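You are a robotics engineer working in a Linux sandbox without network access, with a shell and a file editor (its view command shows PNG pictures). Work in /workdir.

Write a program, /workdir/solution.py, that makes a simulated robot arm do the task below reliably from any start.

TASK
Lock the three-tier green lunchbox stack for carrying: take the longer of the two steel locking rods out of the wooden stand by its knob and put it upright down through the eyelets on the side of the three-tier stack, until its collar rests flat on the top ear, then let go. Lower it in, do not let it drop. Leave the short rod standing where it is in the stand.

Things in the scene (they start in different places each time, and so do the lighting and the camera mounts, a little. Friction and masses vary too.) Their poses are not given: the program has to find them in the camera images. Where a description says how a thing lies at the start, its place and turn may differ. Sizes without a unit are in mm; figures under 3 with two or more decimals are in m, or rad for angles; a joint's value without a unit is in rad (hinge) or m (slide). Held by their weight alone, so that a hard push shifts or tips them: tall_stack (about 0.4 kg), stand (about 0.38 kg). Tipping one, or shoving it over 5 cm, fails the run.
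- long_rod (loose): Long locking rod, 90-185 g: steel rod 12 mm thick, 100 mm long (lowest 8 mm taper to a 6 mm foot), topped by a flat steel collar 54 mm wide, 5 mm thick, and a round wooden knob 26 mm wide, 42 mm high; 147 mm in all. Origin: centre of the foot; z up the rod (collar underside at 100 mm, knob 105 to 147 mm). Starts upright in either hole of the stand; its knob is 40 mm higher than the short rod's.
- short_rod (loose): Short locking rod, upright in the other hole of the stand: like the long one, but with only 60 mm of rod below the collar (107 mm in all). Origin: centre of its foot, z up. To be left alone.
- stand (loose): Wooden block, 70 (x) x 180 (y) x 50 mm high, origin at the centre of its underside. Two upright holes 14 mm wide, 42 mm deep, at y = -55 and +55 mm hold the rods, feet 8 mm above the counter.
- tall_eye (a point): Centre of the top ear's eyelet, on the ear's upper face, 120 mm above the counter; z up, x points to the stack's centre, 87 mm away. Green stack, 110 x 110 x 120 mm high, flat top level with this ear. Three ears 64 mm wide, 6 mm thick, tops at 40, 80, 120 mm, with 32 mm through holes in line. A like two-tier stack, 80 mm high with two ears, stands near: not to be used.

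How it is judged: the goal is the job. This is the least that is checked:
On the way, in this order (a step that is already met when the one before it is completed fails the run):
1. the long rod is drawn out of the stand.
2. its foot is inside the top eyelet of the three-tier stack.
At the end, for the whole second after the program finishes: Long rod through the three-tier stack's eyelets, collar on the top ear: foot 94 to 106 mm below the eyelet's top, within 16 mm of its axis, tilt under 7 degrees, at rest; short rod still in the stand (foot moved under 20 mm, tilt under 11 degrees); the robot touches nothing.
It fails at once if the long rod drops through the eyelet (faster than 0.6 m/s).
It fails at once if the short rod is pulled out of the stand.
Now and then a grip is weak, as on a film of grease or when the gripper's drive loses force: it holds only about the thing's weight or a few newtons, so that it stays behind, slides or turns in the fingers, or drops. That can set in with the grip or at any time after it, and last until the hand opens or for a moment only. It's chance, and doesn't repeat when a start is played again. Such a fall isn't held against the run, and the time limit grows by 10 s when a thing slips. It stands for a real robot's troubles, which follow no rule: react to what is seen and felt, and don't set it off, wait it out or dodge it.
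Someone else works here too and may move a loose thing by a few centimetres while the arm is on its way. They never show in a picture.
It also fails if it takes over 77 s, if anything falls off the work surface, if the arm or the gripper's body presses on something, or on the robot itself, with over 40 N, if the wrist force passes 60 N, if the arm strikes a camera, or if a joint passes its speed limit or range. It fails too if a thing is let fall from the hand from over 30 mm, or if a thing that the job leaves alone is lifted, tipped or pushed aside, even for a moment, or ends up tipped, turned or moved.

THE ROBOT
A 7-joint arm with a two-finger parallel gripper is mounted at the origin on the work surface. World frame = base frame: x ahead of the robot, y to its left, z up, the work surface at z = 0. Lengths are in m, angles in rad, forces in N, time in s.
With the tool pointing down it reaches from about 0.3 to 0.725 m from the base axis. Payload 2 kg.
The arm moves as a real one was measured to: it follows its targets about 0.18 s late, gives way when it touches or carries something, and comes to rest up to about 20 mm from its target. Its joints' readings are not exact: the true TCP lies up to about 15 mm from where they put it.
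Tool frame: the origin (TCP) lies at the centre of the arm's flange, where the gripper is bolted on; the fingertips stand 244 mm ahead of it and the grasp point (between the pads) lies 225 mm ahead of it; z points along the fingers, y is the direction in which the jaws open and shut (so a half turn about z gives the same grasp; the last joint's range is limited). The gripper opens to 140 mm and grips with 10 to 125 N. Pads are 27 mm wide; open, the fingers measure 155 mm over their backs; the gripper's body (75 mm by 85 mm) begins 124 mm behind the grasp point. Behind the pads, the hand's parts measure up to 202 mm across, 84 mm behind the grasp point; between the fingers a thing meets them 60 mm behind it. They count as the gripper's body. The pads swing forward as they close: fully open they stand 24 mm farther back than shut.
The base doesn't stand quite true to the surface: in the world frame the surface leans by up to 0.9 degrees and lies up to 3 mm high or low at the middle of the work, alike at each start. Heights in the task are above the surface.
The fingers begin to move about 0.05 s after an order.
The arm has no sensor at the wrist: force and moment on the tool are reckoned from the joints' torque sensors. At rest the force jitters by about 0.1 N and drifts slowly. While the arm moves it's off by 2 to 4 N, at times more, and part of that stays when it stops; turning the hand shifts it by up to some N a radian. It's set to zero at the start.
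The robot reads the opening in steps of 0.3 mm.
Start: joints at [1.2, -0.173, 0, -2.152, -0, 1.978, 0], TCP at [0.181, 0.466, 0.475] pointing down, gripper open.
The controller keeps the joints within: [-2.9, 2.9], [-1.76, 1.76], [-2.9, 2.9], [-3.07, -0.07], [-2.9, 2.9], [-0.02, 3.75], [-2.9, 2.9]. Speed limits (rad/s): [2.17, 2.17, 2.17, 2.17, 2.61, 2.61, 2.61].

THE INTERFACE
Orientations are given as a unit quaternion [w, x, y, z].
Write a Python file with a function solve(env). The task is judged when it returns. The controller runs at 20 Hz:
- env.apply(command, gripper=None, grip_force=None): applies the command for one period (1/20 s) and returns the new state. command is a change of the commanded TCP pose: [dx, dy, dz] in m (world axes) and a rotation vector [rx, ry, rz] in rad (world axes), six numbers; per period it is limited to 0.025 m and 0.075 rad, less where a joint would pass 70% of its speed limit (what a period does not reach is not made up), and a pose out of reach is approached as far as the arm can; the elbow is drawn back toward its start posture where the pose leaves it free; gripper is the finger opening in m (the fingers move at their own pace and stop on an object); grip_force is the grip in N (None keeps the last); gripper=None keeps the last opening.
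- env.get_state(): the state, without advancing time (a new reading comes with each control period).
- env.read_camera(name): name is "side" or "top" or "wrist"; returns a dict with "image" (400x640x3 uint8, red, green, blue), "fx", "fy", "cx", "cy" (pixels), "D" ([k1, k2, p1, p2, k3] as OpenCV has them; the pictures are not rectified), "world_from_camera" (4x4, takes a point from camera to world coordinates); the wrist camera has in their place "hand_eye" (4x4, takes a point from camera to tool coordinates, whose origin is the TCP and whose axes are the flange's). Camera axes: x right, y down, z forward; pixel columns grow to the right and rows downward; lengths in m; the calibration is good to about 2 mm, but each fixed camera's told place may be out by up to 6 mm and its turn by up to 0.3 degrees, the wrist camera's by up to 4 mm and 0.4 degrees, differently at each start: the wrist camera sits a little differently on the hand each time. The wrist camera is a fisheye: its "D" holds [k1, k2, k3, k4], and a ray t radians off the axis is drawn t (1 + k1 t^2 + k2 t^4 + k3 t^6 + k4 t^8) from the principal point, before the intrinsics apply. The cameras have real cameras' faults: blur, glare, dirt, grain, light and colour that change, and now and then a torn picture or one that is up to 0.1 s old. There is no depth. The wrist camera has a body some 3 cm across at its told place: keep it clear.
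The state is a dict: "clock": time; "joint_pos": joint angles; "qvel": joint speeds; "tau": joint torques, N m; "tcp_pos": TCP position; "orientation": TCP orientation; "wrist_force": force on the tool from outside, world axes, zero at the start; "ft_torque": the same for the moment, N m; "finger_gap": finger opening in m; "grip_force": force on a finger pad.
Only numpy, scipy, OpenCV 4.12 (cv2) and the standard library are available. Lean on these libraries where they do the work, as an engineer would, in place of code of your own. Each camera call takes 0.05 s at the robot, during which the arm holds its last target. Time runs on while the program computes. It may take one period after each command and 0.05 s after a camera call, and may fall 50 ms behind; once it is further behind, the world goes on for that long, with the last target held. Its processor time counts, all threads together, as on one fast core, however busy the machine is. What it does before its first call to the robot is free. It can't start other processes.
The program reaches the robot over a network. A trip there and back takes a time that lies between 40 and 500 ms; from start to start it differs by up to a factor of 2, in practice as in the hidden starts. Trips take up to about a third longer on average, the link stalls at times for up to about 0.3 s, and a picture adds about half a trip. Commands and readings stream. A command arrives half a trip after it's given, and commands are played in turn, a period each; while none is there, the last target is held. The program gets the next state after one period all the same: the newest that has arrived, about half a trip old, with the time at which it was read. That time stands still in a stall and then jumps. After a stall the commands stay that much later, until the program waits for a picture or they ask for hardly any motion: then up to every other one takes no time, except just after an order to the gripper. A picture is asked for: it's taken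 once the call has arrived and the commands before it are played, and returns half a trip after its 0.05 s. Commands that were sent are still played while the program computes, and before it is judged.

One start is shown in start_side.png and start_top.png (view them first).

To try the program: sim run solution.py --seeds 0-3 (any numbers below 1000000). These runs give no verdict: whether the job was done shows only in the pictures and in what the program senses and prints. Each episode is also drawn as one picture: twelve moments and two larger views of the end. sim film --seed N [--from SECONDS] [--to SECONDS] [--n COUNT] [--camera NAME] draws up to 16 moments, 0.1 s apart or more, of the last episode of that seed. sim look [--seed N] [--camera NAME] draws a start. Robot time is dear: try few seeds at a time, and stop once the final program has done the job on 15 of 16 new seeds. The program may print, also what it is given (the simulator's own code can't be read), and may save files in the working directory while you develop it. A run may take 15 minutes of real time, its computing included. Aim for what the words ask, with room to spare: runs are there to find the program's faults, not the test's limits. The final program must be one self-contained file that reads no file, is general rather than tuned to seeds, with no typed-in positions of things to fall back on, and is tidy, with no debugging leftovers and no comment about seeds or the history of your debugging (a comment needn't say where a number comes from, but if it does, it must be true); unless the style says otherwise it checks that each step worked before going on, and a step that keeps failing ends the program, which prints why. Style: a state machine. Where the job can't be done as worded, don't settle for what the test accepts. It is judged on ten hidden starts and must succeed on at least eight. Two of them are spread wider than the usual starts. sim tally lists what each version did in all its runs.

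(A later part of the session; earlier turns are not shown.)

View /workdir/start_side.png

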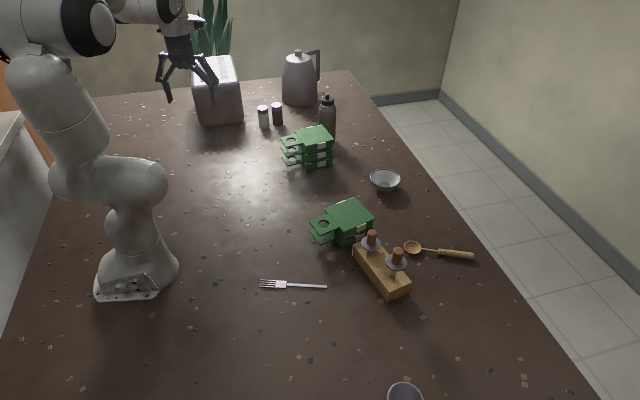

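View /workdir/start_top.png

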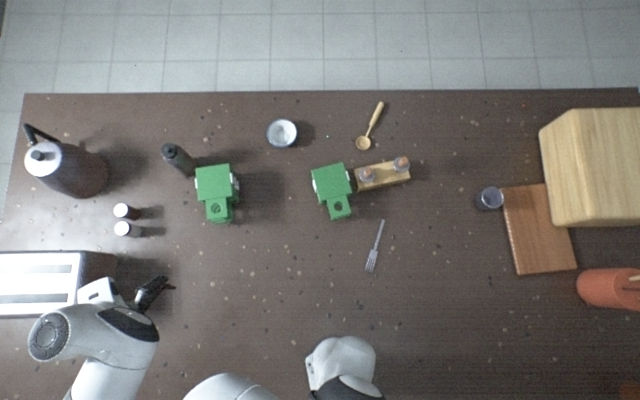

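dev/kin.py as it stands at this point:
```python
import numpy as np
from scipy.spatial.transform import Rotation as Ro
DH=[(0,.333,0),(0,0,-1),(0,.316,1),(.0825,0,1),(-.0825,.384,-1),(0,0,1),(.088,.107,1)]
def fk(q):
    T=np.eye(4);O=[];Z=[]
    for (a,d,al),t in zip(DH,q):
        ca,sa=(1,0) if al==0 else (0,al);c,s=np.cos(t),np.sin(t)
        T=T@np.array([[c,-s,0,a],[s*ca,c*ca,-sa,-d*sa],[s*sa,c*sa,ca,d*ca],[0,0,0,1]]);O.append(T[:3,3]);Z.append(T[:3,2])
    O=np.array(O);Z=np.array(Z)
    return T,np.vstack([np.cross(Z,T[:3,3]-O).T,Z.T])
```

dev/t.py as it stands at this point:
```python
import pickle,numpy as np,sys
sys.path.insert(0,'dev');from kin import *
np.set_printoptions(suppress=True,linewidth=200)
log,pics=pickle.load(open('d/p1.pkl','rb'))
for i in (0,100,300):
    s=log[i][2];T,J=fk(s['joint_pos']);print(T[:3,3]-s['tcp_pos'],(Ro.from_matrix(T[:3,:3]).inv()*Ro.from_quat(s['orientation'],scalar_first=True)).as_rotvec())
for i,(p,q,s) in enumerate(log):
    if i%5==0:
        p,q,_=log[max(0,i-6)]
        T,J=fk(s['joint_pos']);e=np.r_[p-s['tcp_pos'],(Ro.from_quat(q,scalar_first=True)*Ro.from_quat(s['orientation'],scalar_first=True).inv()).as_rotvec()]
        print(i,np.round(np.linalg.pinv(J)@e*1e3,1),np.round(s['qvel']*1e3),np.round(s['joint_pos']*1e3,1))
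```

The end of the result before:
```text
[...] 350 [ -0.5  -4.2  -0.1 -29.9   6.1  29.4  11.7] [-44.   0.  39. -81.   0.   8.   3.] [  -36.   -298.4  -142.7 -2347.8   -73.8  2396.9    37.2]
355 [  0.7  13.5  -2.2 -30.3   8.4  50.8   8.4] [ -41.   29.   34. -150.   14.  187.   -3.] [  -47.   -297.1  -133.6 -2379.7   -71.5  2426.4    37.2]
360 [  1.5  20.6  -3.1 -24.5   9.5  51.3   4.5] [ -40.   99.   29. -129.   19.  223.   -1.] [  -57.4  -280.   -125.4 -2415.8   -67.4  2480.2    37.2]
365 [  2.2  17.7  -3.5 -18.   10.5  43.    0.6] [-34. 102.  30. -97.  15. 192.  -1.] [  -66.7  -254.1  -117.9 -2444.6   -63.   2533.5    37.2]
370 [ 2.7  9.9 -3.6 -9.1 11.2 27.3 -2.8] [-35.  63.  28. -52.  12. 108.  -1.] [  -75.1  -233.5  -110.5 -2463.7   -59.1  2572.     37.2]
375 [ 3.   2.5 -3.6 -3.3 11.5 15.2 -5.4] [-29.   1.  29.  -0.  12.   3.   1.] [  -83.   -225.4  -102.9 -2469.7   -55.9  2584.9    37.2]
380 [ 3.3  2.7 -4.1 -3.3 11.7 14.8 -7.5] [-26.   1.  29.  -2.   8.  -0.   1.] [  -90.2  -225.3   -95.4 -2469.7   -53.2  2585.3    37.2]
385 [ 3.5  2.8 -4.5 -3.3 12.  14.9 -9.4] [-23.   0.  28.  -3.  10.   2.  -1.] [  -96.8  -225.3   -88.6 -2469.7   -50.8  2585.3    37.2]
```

```bash
cd /workdir; cat > dev/probe2.py <<'E'
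import numpy as np, pickle, time
from scipy.spatial.transform import Rotation as Ro
def Rq(q): return Ro.from_quat(q,scalar_first=True)
def tool(yaw,tilt): return Ro.from_euler('z',yaw)*Ro.from_euler('y',-tilt)*Ro.from_euler('x',np.pi)
def solve(env):
    s=env.get_state(); C={'p':s['tcp_pos'].copy(),'R':Rq(s['orientation'])}
    log=[];pics=[]
    def step(p,R,g=None,f=None):
        s=env.apply(np.r_[p-C['p'],(R*C['R'].inv()).as_rotvec()],g,f); C['p']=p;C['R']=R
        log.append((p,R.as_quat(scalar_first=True),s)); return s
    def move(g,R,T,hold=14,grip=None):
        p=np.array(g)-R.apply([0,0,.225]); p0,R0=C['p'],C['R']; rv=(R*R0.inv()).as_rotvec(); n=int(T*20)
        for i in range(1,n+1):
            u=i/n;u=u*u*(3-2*u); step(p0+(p-p0)*u,Ro.from_rotvec(rv*u)*R0,grip)
        for i in range(hold): s=step(p,R)
    def pic(n='wrist'):
        c=env.read_camera(n); pics.append((n,c,env.get_state()))
    t=np.radians(20)
    pic('top');pic('side')
    for c,y in (([.6,.2,.27],.32),([.48,-.15,.27],-.3)):
        R=tool(y,t);c=np.array(c)
        move(c,R,2.5,30,grip=.07);pic()
        for d in ([.04,0,0],[0,0,0],[0,.04,0],[0,0,0],[0,0,.06],[0,0,0]):
            move(c+d,R,1.2,8)
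        for d in np.eye(3)*.1:
            move(c,Ro.from_rotvec(d)*R,1.0,6);move(c,R,1.0,6)
        move(c,R,.05,14);pic()
    pickle.dump((log,pics),open('d/p2.pkl','wb'))
E
sim run dev/probe2.py --seeds 11
cat > dev/fit.py <<'E'
import pickle,numpy as np,sys
sys.path.insert(0,'dev');from kin import *
from scipy.optimize import least_squares
np.set_printoptions(suppress=True,linewidth=200,precision=3)
log,pics=pickle.load(open('d/p2.pkl','rb'))
t=np.array([s['clock'] for _,_,s in log]);print(np.round(np.diff(t),2)[:150])
E
python3 dev/fit.py
```

```text
seed 11: ran (49.91 s)
  peaks (forces smoothed over 0.04 s; joint_speed as a share of its limit): {'wrist_N': 0.81, 'joint_speed': 0.16}
seed 11 drawn, picture: /workdir/pics/film_4_11.png
1 run
[0.04 0.06 0.05 0.05 0.05 0.05 0.05 0.05 0.05 0.05 0.04 0.06 0.05 0.05 0.05 0.05 0.04 0.06 0.05 0.05 0.05 0.04 0.06 0.05 0.04 0.06 0.05 0.05 0.05 0.05 0.04 0.06 0.05 0.05 0.05 0.05 0.05 0.04 0.06
 0.05 0.05 0.05 0.05 0.05 0.05 0.05 0.04 0.06 0.05 0.05 0.05 0.04 0.06 0.04 0.06 0.05 0.04 0.05 0.06 0.04 0.05 0.06 0.05 0.05 0.05 0.05 0.05 0.05 0.05 0.05 0.05 0.05 0.05 0.05 0.04 0.06 0.05 0.05
 0.04 0.77 0.05 0.04 0.05 0.06 0.05 0.04 0.06 0.04 0.06 0.05 0.04 0.06 0.05 0.05 0.05 0.05 0.05 0.04 0.06 0.05 0.05 0.05 0.05 0.05 0.05 0.05 0.05 0.04 0.06 0.05 0.04 0.06 0.05 0.05 0.04 0.05 0.05
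 0.06 0.05 0.05 0.05 0.04 0.05 0.06 0.05 0.05 0.05 0.04 0.06 0.05 0.04 0.06 0.05 0.05 0.04 0.06 0.05 0.05 0.05 0.04 0.06 0.05 0.05 0.05 0.05 0.05 0.05 0.05 0.05 0.05]
```

```bash
cd /workdir; cat > dev/fit.py <<'E'
import pickle,numpy as np,sys
sys.path.insert(0,'dev');from kin import *
from scipy.optimize import least_squares
np.set_printoptions(suppress=True,linewidth=200,precision=3)
log,pics=pickle.load(open('d/p2.pkl','rb'))
Q=np.array([s['joint_pos'] for _,_,s in log]);t=np.array([s['clock'] for _,_,s in log])
V=np.gradient(Q,t,axis=0);A=np.gradient(V,t,axis=0)
Js=[fk(q)[1] for q in Q]
Rq=lambda q:Ro.from_quat(q,scalar_first=True)
for d in (6,7,8,9,10,11):
    E=np.zeros((len(Q),7));X=np.zeros((len(Q),6))
    for i in range(d,len(Q)):
        p,q,_=log[i-d];s=log[i][2]
        X[i]=np.r_[p-s['tcp_pos'],(Rq(q)*Rq(s['orientation']).inv()).as_rotvec()];E[i]=np.linalg.pinv(Js[i])@X[i]
    ok=np.ones(len(Q),bool);ok[:95]=0
    for k in np.where(np.diff(t)>.2)[0]: ok[k-2:k+14]=0
    print('delay',d)
    for j in range(7):
        m=ok&(abs(V[:,j])>.012)
        M=np.c_[V[m,j],np.sign(V[m,j]),np.ones(m.sum())]
        c=np.linalg.lstsq(M,E[m,j],rcond=None)[0]
        Tp=np.array([J[:3,j]@x[:3] for J,x in zip(Js,X)]);Tr=np.array([J[3:,j]@x[3:] for J,x in zip(Js,X)])
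        M2=np.c_[M,A[m,j],Tp[m],Tr[m]];c2=np.linalg.lstsq(M2,E[m,j],rcond=None)[0]
        print(j+1,m.sum(),c*[1,1e3,1e3],round(np.std(E[m,j]-M@c)*1e3,2),'|',c2*[1,1e3,1e3,1,1,1],round(np.std(E[m,j]-M2@c2)*1e3,2))
E
python3 dev/fit.py
```

```text
delay 6
1 264 [ 0.303  3.159 10.417] 7.78 | [0.163 2.129 5.491 0.004 0.25  0.215] 5.1
2 261 [ 0.386 13.444 -5.948] 15.76 | [ 0.389 20.728 -9.084  0.058 -1.735 -0.034] 7.06
3 351 [ 0.301  1.145 -5.768] 9.22 | [ 0.317 -0.969 -5.662  0.028  0.543 -0.149] 7.88
4 301 [ 0.364 16.721  1.448] 18.84 | [ 0.416 22.506  5.477  0.06  -2.419 -0.098] 9.03
5 205 [ 0.289 18.085 -5.339] 10.25 | [  0.309  19.021  -6.076   0.033 -34.72   -0.214] 6.31
6 176 [  0.247  27.021 -11.594] 16.31 | [ 0.171 22.575 -8.194  0.026 -6.397  0.173] 4.06
7 242 [ 0.263 30.582  1.729] 11.73 | [ 0.249 28.53   0.21   0.03   0.     0.114] 5.8
delay 7
1 264 [ 0.267  3.779 10.131] 6.83 | [0.146 2.423 5.224 0.001 0.2   0.218] 4.83
2 261 [ 0.34  14.265 -5.491] 13.55 | [ 0.343 22.058 -9.019  0.049 -2.009 -0.034] 5.36
3 351 [ 0.256  1.473 -5.137] 8.67 | [ 0.298 -0.938 -5.483  0.023  0.423 -0.167] 7.39
4 301 [ 0.323 17.     2.01 ] 15.8 | [ 0.376 23.025  6.589  0.049 -2.79  -0.123] 6.89
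5 205 [ 0.259 17.556 -4.96 ] 8.31 | [  0.278  18.729  -6.049   0.025 -43.932  -0.244] 5.58
6 176 [  0.228  25.16  -11.062] 12.73 | [ 0.162 21.555 -8.023  0.021 -6.06   0.145] 3.16
7 242 [ 0.244 29.389  1.498] 9.24 | [ 0.232 27.675  0.352  0.022  0.     0.101] 5.07
delay 8
1 264 [0.229 4.322 9.753] 6.05 | [ 0.126  2.724  4.932 -0.002  0.154  0.223] 4.56
2 261 [ 0.294 14.89  -5.119] 11.62 | [ 0.295 23.192 -9.138  0.04  -2.354 -0.034] 4.04
3 351 [ 0.209  1.856 -4.469] 8.25 | [ 0.272 -0.772 -5.251  0.017  0.268 -0.189] 6.88
4 301 [ 0.281 17.091  2.48 ] 13.16 | [ 0.335 23.49   7.767  0.039 -3.278 -0.154] 5.16
5 205 [ 0.224 17.178 -4.566] 6.69 | [  0.239  18.538  -5.937   0.016 -53.657  -0.267] 5.03
6 176 [  0.203  23.571 -10.621] 9.32 | [ 0.146 20.573 -7.802  0.015 -5.96   0.119] 2.38
7 242 [ 0.218 28.358  1.28 ] 6.9 | [ 0.209 26.947  0.469  0.015  0.     0.088] 4.53
delay 9
1 264 [0.19  4.776 9.278] 5.45 | [ 0.104  3.034  4.629 -0.005  0.119  0.228] 4.28
2 261 [ 0.247 15.327 -4.828] 10.03 | [ 0.247 24.169 -9.512  0.031 -2.817 -0.036] 3.25
3 351 [ 0.158  2.273 -3.762] 7.94 | [ 0.239 -0.45  -4.988  0.012  0.036 -0.218] 6.35
4 301 [ 0.237 17.032  2.869] 11.06 | [ 0.291 24.108  9.191  0.028 -3.995 -0.19 ] 3.9
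5 205 [ 0.182 16.942 -4.15 ] 5.56 | [  0.193  18.434  -5.718   0.008 -64.374  -0.281] 4.64
6 176 [  0.171  22.275 -10.298] 6.27 | [ 0.122 19.706 -7.54   0.009 -6.181  0.091] 1.77
7 242 [ 0.184 27.53   1.057] 5.0 | [ 0.178 26.415  0.544  0.008  0.     0.071] 4.18
delay 10
1 264 [0.15  5.13  8.703] 5.03 | [ 0.08   3.356  4.336 -0.008  0.113  0.235] 4.02
2 261 [ 0.199 15.573 -4.614] 8.85 | [  0.199  25.019 -10.27    0.023  -3.481  -0.038] 3.09
3 351 [ 0.104  2.687 -3.013] 7.73 | [ 0.2    0.076 -4.734  0.008 -0.371 -0.26 ] 5.82
4 301 [ 0.192 16.832  3.186] 9.63 | [ 0.245 25.203 11.224  0.018 -5.185 -0.236] 3.12
5 205 [ 0.136 16.81  -3.707] 5.05 | [  0.139  18.338  -5.359   0.001 -77.067  -0.279] 4.41
6 176 [  0.133  21.205 -10.093] 3.95 | [ 0.091 18.994 -7.211  0.004 -6.862  0.052] 1.44
7 242 [ 0.143 26.884  0.818] 4.06 | [ 0.14  26.145  0.579  0.001  0.     0.046] 4.01
delay 11
1 264 [0.108 5.377 8.027] 4.75 | [ 0.053  3.671  4.082 -0.01   0.213  0.245] 3.77
2 261 [ 0.152 15.617 -4.478] 8.08 | [  0.149  25.663 -11.596   0.016  -4.458  -0.03 ] 3.58
3 351 [ 0.049  3.057 -2.221] 7.59 | [ 0.149  0.983 -4.551  0.006 -1.228 -0.332] 5.34
4 301 [ 0.145 16.462  3.432] 8.93 | [ 0.199 27.468 14.775  0.008 -7.494 -0.305] 2.85
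5 205 [ 0.086 16.72  -3.228] 5.01 | [  0.08   18.039  -4.783  -0.005 -93.557  -0.236] 4.33
6 176 [ 0.09  20.242 -9.997] 3.09 | [ 0.055 18.521 -6.715 -0.001 -8.377 -0.023] 1.47
7 242 [ 0.096 26.338  0.564] 4.36 | [ 0.097 26.409  0.608 -0.006  0.    -0.012] 3.98
```

```bash
cd /workdir; cat > dev/fit2.py <<'E'
import pickle,numpy as np,sys
sys.path.insert(0,'dev');from kin import *
from scipy.optimize import least_squares
np.set_printoptions(suppress=True,linewidth=200,precision=3)
log,pics=pickle.load(open('d/p2.pkl','rb'))
Q=np.array([s['joint_pos'] for _,_,s in log]);t=np.array([s['clock'] for _,_,s in log])
Rq=lambda q:Ro.from_quat(q,scalar_first=True)
def ik(p,R,q):
    q=q.copy()
    for _ in range(4):
        T,J=fk(q);q+=np.linalg.pinv(J)@np.r_[p-T[:3,3],(R*Ro.from_matrix(T[:3,:3]).inv()).as_rotvec()]
    return q
br=np.where(np.diff(t)>.4)[0]+1;print(br,len(t))
segs=[(br[0],br[1]),(br[2],len(t))]
D=[]
for a,b in segs:
    qc=np.array([ik(log[i][0],Rq(log[i][1]),Q[min(i+13,b-1)]) for i in range(a,b)])
    D.append((qc,Q[a:b],t[a:b]-t[a],np.array([fk(q)[1] for q in Q[a:b]])))
def sim(P,qc,Qm,tm,Js):
    B=len(P);w=P[:,:7]*1e-2;bias=P[:,7:14]*1e-2;tau=P[:,14:21]*.1;iK=1/np.array([40,30,50,25,35,25,10.]);kx=P[:,21]*100;kr=P[:,22];dl=P[:,23]*.1;ti=np.abs(P[:,24:31])*.01+.013
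    q=np.tile(Qm[0],(B,1));v=0*q;out=[];dt=.0125;tt=np.arange(len(qc))*.05
    for k in range(len(qc)*4):
        out.append(q);x=np.clip((k*dt-dl)/.05,0,len(qc)-1.001);i=x.astype(int);f=(x-i)[:,None]
        e=qc[i]*(1-f)+qc[i+1]*f-q;J=Js[k//4];X=e@J.T
        u=e+iK*(kx[:,None]*(X[:,:3]@J[:3])+kr[:,None]*(X[:,3:]@J[3:]))-bias
        vf=v+dt/ti*(u/tau-v);fr=dt/ti*w/tau
        v=np.sign(vf)*np.maximum(abs(vf)-fr,0);q=q+v*dt
    out=np.array(out);idx=np.clip(np.round(tm/dt).astype(int),0,len(out)-1)
    return (out[idx]-Qm[:,None]).transpose(1,0,2)
res=lambda P:np.concatenate([sim(P,*d) for d in D],1).reshape(len(P),-1)*1e3
def jac(p):
    r=res(np.vstack([p,p+np.eye(len(p))*.01]));return (r[1:]-r[0]).T/.01
p0=np.r_[.4,2,.4,2,1.8,2,2.6,np.zeros(7),np.ones(7)*1.8,1,1,4.5,np.ones(7)*3]
r=least_squares(lambda p:res(p[None])[0],p0,jac,max_nfev=40);p=r.x
print('w',p[:7]*10,'\nbias',p[7:14]*10,'\ntau',p[14:21]*.1,p[21:24],p[24:],r.fun.reshape(-1,7).std(0));np.save('d/plant.npy',p)
E
python3 dev/fit2.py
```

```text
[ 80 443 523] 886
w [ 9.33  30.51  -3.781 31.868 20.459 21.363 36.185] 
bias [  4.303 -14.896  -5.095  16.139  -3.087  -7.629   1.543] 
tau [0.052 0.228 0.458 0.256 0.118 0.1   0.161] [2.179 5.283 5.003] [ 0.36  11.44   0.01   4.119  0.206  5.179 -0.3  ] [5.246 2.03  5.044 1.696 3.278 1.107 3.339]
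```

```bash
cd /workdir; cat > dev/a_head.py <<'E'
"""Lock the three-tier lunchbox stack with the long rod.

Things are found by fitting their known outlines to camera pictures. Every contact is aimed with
the wrist camera from close by, so the arm's and the fixed cameras' errors drop out. The hand is
kept slanted, which lets that camera see the rod's foot past the collar. `Job` is the state machine.
"""
from dataclasses import dataclass

import cv2
import numpy as np
from scipy.linalg import null_space
from scipy.optimize import least_squares
from scipy.spatial.transform import Rotation

PERIOD = 0.05
UP = np.array([0.0, 0.0, 1.0])

# Sizes of the hand and the things, in m.
GRASP_POINT = np.array([0.0, 0.0, 0.225])
FINGERTIP_Z, PAD_HALF_WIDTH = 0.244, 0.0135
SHAFT_R, FOOT_R, TAPER = 0.006, 0.003, 0.008
COLLAR_R, COLLAR_H, KNOB_R, KNOB_H = 0.027, 0.005, 0.013, 0.042
LONG_SHAFT, SHORT_SHAFT = 0.100, 0.060
STAND_SIZE, HOLE_Y, HOLE_FLOOR = (0.070, 0.180, 0.050), 0.055, 0.008
TALL, LOW = 0.120, 0.080
LID_HALF, EAR_HALF, EYE_R, EYE_TO_CENTRE = 0.055, 0.032, 0.016, 0.087


# ---------------------------------------------------------------- geometry

@dataclass
class Pose:
    pos: np.ndarray
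    rot: Rotation

    def __call__(self, points):
        return self.rot.apply(points) + self.pos

    def __mul__(self, other):
        return Pose(self(other.pos), self.rot * other.rot)

    def __sub__(self, other):
        """The shift and the rotation vector that lead from `other` to this pose."""
        return np.r_[self.pos - other.pos, (self.rot * other.rot.inv()).as_rotvec()]

    def moved(self, delta):
        turn = Rotation.from_rotvec(delta[3:]) if len(delta) == 6 else Rotation.identity()
        return Pose(self.pos + delta[:3], turn * self.rot)

    def inv(self):
        return Pose(-self.rot.inv().apply(self.pos), self.rot.inv())

    @property
    def axis(self):
        return self.rot.apply(UP)

    @property
    def tilt(self):
        return np.arccos(np.clip(self.axis[2], -1, 1))


def upright(pos, yaw=0.0):
    return Pose(np.array(pos, float), Rotation.from_euler("z", yaw))


def from_matrix(matrix):
    matrix = np.array(matrix)
    return Pose(matrix[:3, 3], Rotation.from_matrix(matrix[:3, :3]))


def unit(vectors):
    return vectors / np.maximum(np.linalg.norm(vectors, axis=-1, keepdims=True), 1e-12)


def bearing(point):
    return np.arctan2(point[1], point[0])


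def hand_at(point, yaw, slant):
    """The tool pose with its grasp point at `point`, the fingers slanting toward `yaw`."""
    rot = Rotation.from_euler("ZYX", [yaw, -slant, np.pi])
    return Pose(np.asarray(point) - rot.apply(GRASP_POINT), rot)


E
cat > dev/b_arm.py <<'E'
# ---------------------------------------------------------------- arm

# Modified Denavit-Hartenberg rows (a, d, alpha in quarter turns) up to the flange.
LINKS = [(0, 0.333, 0), (0, 0, -1), (0, 0.316, 1), (0.0825, 0, 1), (-0.0825, 0.384, -1),
         (0, 0, 1), (0.088, 0.107, 1)]
# The arm acts like springs at the joints and at the flange that pull against dry friction.
JOINT_SPRING = np.array([40, 30, 50, 25, 35, 25, 10.0])
FLANGE_SPRING = np.array([218, 218, 218, 5.3, 5.3, 5.3])
JOINT_FRICTION = np.array([0.24, 0.82, 0.2, 0.72, 0.63, 0.48, 0.3])
JOINT_SAG = np.array([0, -0.4, 0, 0.38, 0, -0.19, 0])
REVERSAL = 0.0015   # joint travel over which the friction allowance builds up, rad
ELBOW_RETURN = 0.33  # rate at which the controller draws joint 3 back, 1/s
SETTLE_PERIODS = 9


def jacobian(joints):
    frame, origins, axes = np.eye(4), [], []
    for (a, d, sa), angle in zip(LINKS, joints):
        ca, c, s = 1 - abs(sa), np.cos(angle), np.sin(angle)
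        frame = frame @ [[c, -s, 0, a], [s * ca, c * ca, -sa, -d * sa],
                         [s * sa, c * sa, ca, d * ca], [0, 0, 0, 1]]
        origins.append(frame[:3, 3])
        axes.append(frame[:3, 2])
    return np.vstack([np.cross(axes, frame[:3, 3] - np.array(origins)).T, np.transpose(axes)])


class Arm:
    """Straight moves whose commands lead the wanted pose by what friction and sag will take."""

    def __init__(self, env):
        self.env = env
        self.state = env.get_state()
        self.sent = self.wanted = self.pose
        self.friction = -JOINT_SAG
        self.sag = JOINT_SAG.copy()
        self.trip = 0.5

    @property
    def pose(self):
        return Pose(np.array(self.state["tcp_pos"]),
                    Rotation.from_quat(self.state["orientation"], scalar_first=True))

    @property
    def force(self):
        return np.array(self.state["wrist_force"])

    @property
    def gap(self):
        return self.state["finger_gap"]

    @property
    def clock(self):
        return self.state["clock"]

    def _springs(self):
        jac = jacobian(self.state["joint_pos"])
        return jac, np.diag(JOINT_SPRING) + jac.T @ (FLANGE_SPRING[:, None] * jac)

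    def step(self, wanted, gap=None, grip=None):
        jac, stiffness = self._springs()
        travel = np.linalg.pinv(jac) @ (wanted - self.wanted)
        elbow = null_space(jac)[:, 0]
        travel -= (elbow * elbow[2] / max(elbow[2] ** 2, 0.1)
                   * self.state["joint_pos"][2] * ELBOW_RETURN * PERIOD)
        change = JOINT_FRICTION * np.clip(travel / REVERSAL, -0.6, 0.6)
        self.friction = np.clip(self.friction + change, -JOINT_FRICTION, JOINT_FRICTION)
        target = wanted.moved(jac @ np.linalg.solve(stiffness, self.friction + self.sag))
        command = target - self.sent
        command /= max(1, np.linalg.norm(command[:3]) / 0.024, np.linalg.norm(command[3:]) / 0.07)
        self.state = self.env.apply(command, gap, grip)
        self.sent, self.wanted = self.sent.moved(command), wanted

    def hold(self, periods, gap=None, grip=None):
        for _ in range(periods):
            self.step(self.wanted, gap, grip)

    def settle(self):
        """Wait until the readings show the arm after its last command."""
        self.hold(SETTLE_PERIODS + round(self.trip / PERIOD))

    def trim(self):
        """At rest and free of contact: take the remaining error into the allowance for sag."""
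        jac, stiffness = self._springs()
        self.wanted = self.pose
        self.sag = stiffness @ np.linalg.pinv(jac) @ (self.sent - self.wanted) - self.friction

    def move(self, goal, speed=0.25, gap=None, stop=None, about=GRASP_POINT, steady=False):
        """Take the tool point `about` along a line to `goal`. False if `stop()` cut that short."""
        start = self.wanted
        first, last, turn = start(about), goal(about), (goal - start)[3:]
        length = max(np.linalg.norm(last - first), np.linalg.norm(goal.pos - start.pos))
        duration = max(length / speed, np.linalg.norm(turn) / 0.6, np.sqrt(length * 4), 0.25)
        for share in np.linspace(0, 1, int(duration / PERIOD) + 2)[1:]:
            if not steady:
                share = share * share * (3 - 2 * share)
            rot = Rotation.from_rotvec(turn * share) * start.rot
            self.step(Pose(first + (last - first) * share - rot.apply(about), rot), gap)
            if stop is not None and stop():
                return False
        return True

    def read_camera(self, name):
        before = self.clock
        shot = self.env.read_camera(name)
        self.state = self.env.get_state()
        return shot, self.clock - before


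E
cat > dev/probe3.py <<'E'
exec(open('/workdir/dev/a_head.py').read());exec(open('/workdir/dev/b_arm.py').read())
import pickle,time
def solve(env):
    a=Arm(env);pics=[]
    def pic(n='wrist'):
        c,dt=a.read_camera(n);pics.append((n,c,a.state));return dt
    def go(g,**k):
        a.move(g,**k);a.hold(SETTLE_PERIODS);pic()
        print(round(a.clock,2),np.round((a.pose(GRASP_POINT)-g(GRASP_POINT))*1e3,1),np.round(np.degrees((a.pose-g)[3:]),2),np.round(a.force,1));a.trim()
    pic('top');print('cam',pic('side'));t=np.radians(20)
    go(hand_at([.58,0,.30],0,t),gap=0)
    go(hand_at([.55,.15,.25],.27,t))
    go(hand_at([.55,.15,.21],.27,t),speed=.05)
    go(hand_at([.55,.15,.21],.27,t))
    go(hand_at([.55,.15,.25],.27,t),speed=.04)
    pickle.dump(pics,open('d/p3_%d.pkl'%int(pics[0][1]['world_from_camera'][0,3]*1e6),'wb'));print(int(pics[0][1]['world_from_camera'][0,3]*1e6))
E
sed -i '1i from dataclasses import dataclass' dev/probe3.py; cat dev/a_head.py dev/b_arm.py > dev/run3.py; tail -n +3 dev/probe3.py >> dev/run3.py
sim run dev/run3.py --seeds 8-13
```

```text
seed 8: ran (13.25 s)
  peaks (forces smoothed over 0.04 s; joint_speed as a share of its limit): {'wrist_N': 1.7, 'joint_speed': 0.25}
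  printed:
    cam 0.6082999999999998
    4.58 [-0.4  0.4 -0.3] [-0.04  0.03 -0.18] [-1.4  5.  -1.1]
    6.49 [-4.4 -0.8 -0.2] [0.12 0.05 0.04] [-0.2  3.1 -1.5]
    8.4 [ 4.2  1.  -2.4] [-0.2   0.22 -0.03] [-1.   2.4 -1.1]
    9.76 [0.9 0.5 2.5] [ 0.14 -0.22  0.01] [-1.9  4.8 -2.2]
    11.77 [ 0.4 -0.1  1.1] [ 0.02 -0.17 -0.02] [-1.1  3.9 -2.9]
    276052
seed 9: ran (12.59 s)
  peaks (forces smoothed over 0.04 s; joint_speed as a share of its limit): {'wrist_N': 1.69, 'joint_speed': 0.25}
  printed:
    cam 0.5084
    4.33 [-0.4  0.4 -0.2] [-0.04  0.   -0.18] [-2.3 -0.6 -1.4]
    6.14 [-4.4 -0.8  0.2] [0.12 0.05 0.04] [-2.  -0.9 -0.7]
    7.96 [ 4.2  0.9 -2.9] [-0.21  0.23 -0.04] [-1.5 -1.3 -0.9]
    9.22 [1.  0.5 2.6] [ 0.15 -0.25  0.01] [-1.2 -1.8 -0.4]
    11.14 [ 0.2 -0.2  1.1] [ 0.02 -0.14 -0.02] [-1.7 -1.4 -1.1]
    254559
seed 10: ran (14.58 s)
  peaks (forces smoothed over 0.04 s; joint_speed as a share of its limit): {'wrist_N': 1.7, 'joint_speed': 0.25}
  printed:
    cam 0.8
    5.11 [-0.4  0.4 -0.3] [-0.04  0.05 -0.18] [-0.5  1.1 -0.9]
    7.21 [-4.1 -0.7 -2.1] [0.07 0.13 0.05] [ 1.2  0.6 -0.7]
    9.27 [ 3.9  1.  -0.4] [-0.13  0.14 -0.02] [-0.3 -0.3  0.1]
    10.82 [0.8 0.5 2.6] [ 0.12 -0.15  0.01] [ 0.2  1.5 -0.3]
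    13.03 [ 0.7 -0.1  1.3] [ 0.03 -0.24 -0.03] [0.5 0.6 0.5]
    281058
seed 11: ran (13.97 s)
  peaks (forces smoothed over 0.04 s; joint_speed as a share of its limit): {'wrist_N': 1.7, 'joint_speed': 0.25}
  printed:
    cam 0.7166999999999999
    4.88 [-0.4  0.4 -0.3] [-0.04  0.04 -0.18] [-0.3  1.1  0.3]
    6.9 [-4.3 -0.7 -1.1] [0.1  0.08 0.05] [-1.6  0.9 -1.5]
    8.87 [ 4.1  1.  -1.6] [-0.17  0.18 -0.03] [-2.6 -0.4 -0.7]
    10.34 [0.9 0.5 2.7] [ 0.13 -0.19  0.01] [-2.2  0.3  1.8]
    12.46 [ 0.6 -0.1  1.2] [ 0.03 -0.2  -0.02] [-0.5 -0.1  0.2]
    251217
seed 12: ran (13.34 s)
  peaks (forces smoothed over 0.04 s; joint_speed as a share of its limit): {'wrist_N': 1.7, 'joint_speed': 0.25}
  printed:
    cam 0.6084
    4.62 [-0.4  0.4 -0.3] [-0.04  0.03 -0.18] [-2.4  2.  -0.7]
    6.54 [-4.4 -0.8 -0.2] [0.12 0.04 0.04] [-0.4  0.1 -0.3]
    8.46 [ 4.2  1.  -2.4] [-0.2   0.22 -0.03] [-1.4  0.6  0.2]
    9.83 [0.9 0.5 2.5] [ 0.14 -0.22  0.01] [-1.6  0.5  0.2]
    11.86 [ 0.4 -0.1  1.2] [ 0.02 -0.17 -0.02] [-1.6  1.1  1.2]
    263660
seed 13: ran (13.58 s)
  peaks (forces smoothed over 0.04 s; joint_speed as a share of its limit): {'wrist_N': 1.7, 'joint_speed': 0.25}
  printed:
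    cam 0.6500000000000001
    4.72 [-0.4  0.4 -0.3] [-0.04  0.04 -0.18] [ 1.4  2.7 -0.1]
    6.68 [-4.3 -0.7 -0.6] [0.11 0.06 0.04] [ 1.5  1.7 -0.7]
    8.6 [ 4.2  1.  -2.1] [-0.19  0.2  -0.03] [2.  2.1 0.9]
    10.02 [0.9 0.5 2.7] [ 0.14 -0.22  0.01] [2.7 1.7 1.1]
    12.08 [ 0.4 -0.1  1.2] [ 0.02 -0.17 -0.02] [ 1.1  0.6 -0.5]
    278500
seed 8 drawn, picture: /workdir/pics/film_10_8.png
seed 9 drawn, picture: /workdir/pics/film_10_9.png
seed 10 drawn, picture: /workdir/pics/film_10_10.png
seed 11 drawn, picture: /workdir/pics/film_10_11.png
seed 12 drawn, picture: /workdir/pics/film_10_12.png
seed 13 drawn, picture: /workdir/pics/film_10_13.png
6 run
```

```bash
cd /workdir; cat > dev/t.py <<'E'
import pickle,cv2,numpy as np,glob
ids=[276052,254559,281058,251217,263660,278500]
rows=[]
for k in ids:
    p=pickle.load(open(f'd/p3_{k}.pkl','rb'));rows.append(np.hstack([p[i][1]['image'] for i in (1,2,4)]))
cv2.imwrite('d/m.png',np.vstack(rows[:])[...,::-1])
E
python3 dev/t.py
```

View /workdir/d/m.png

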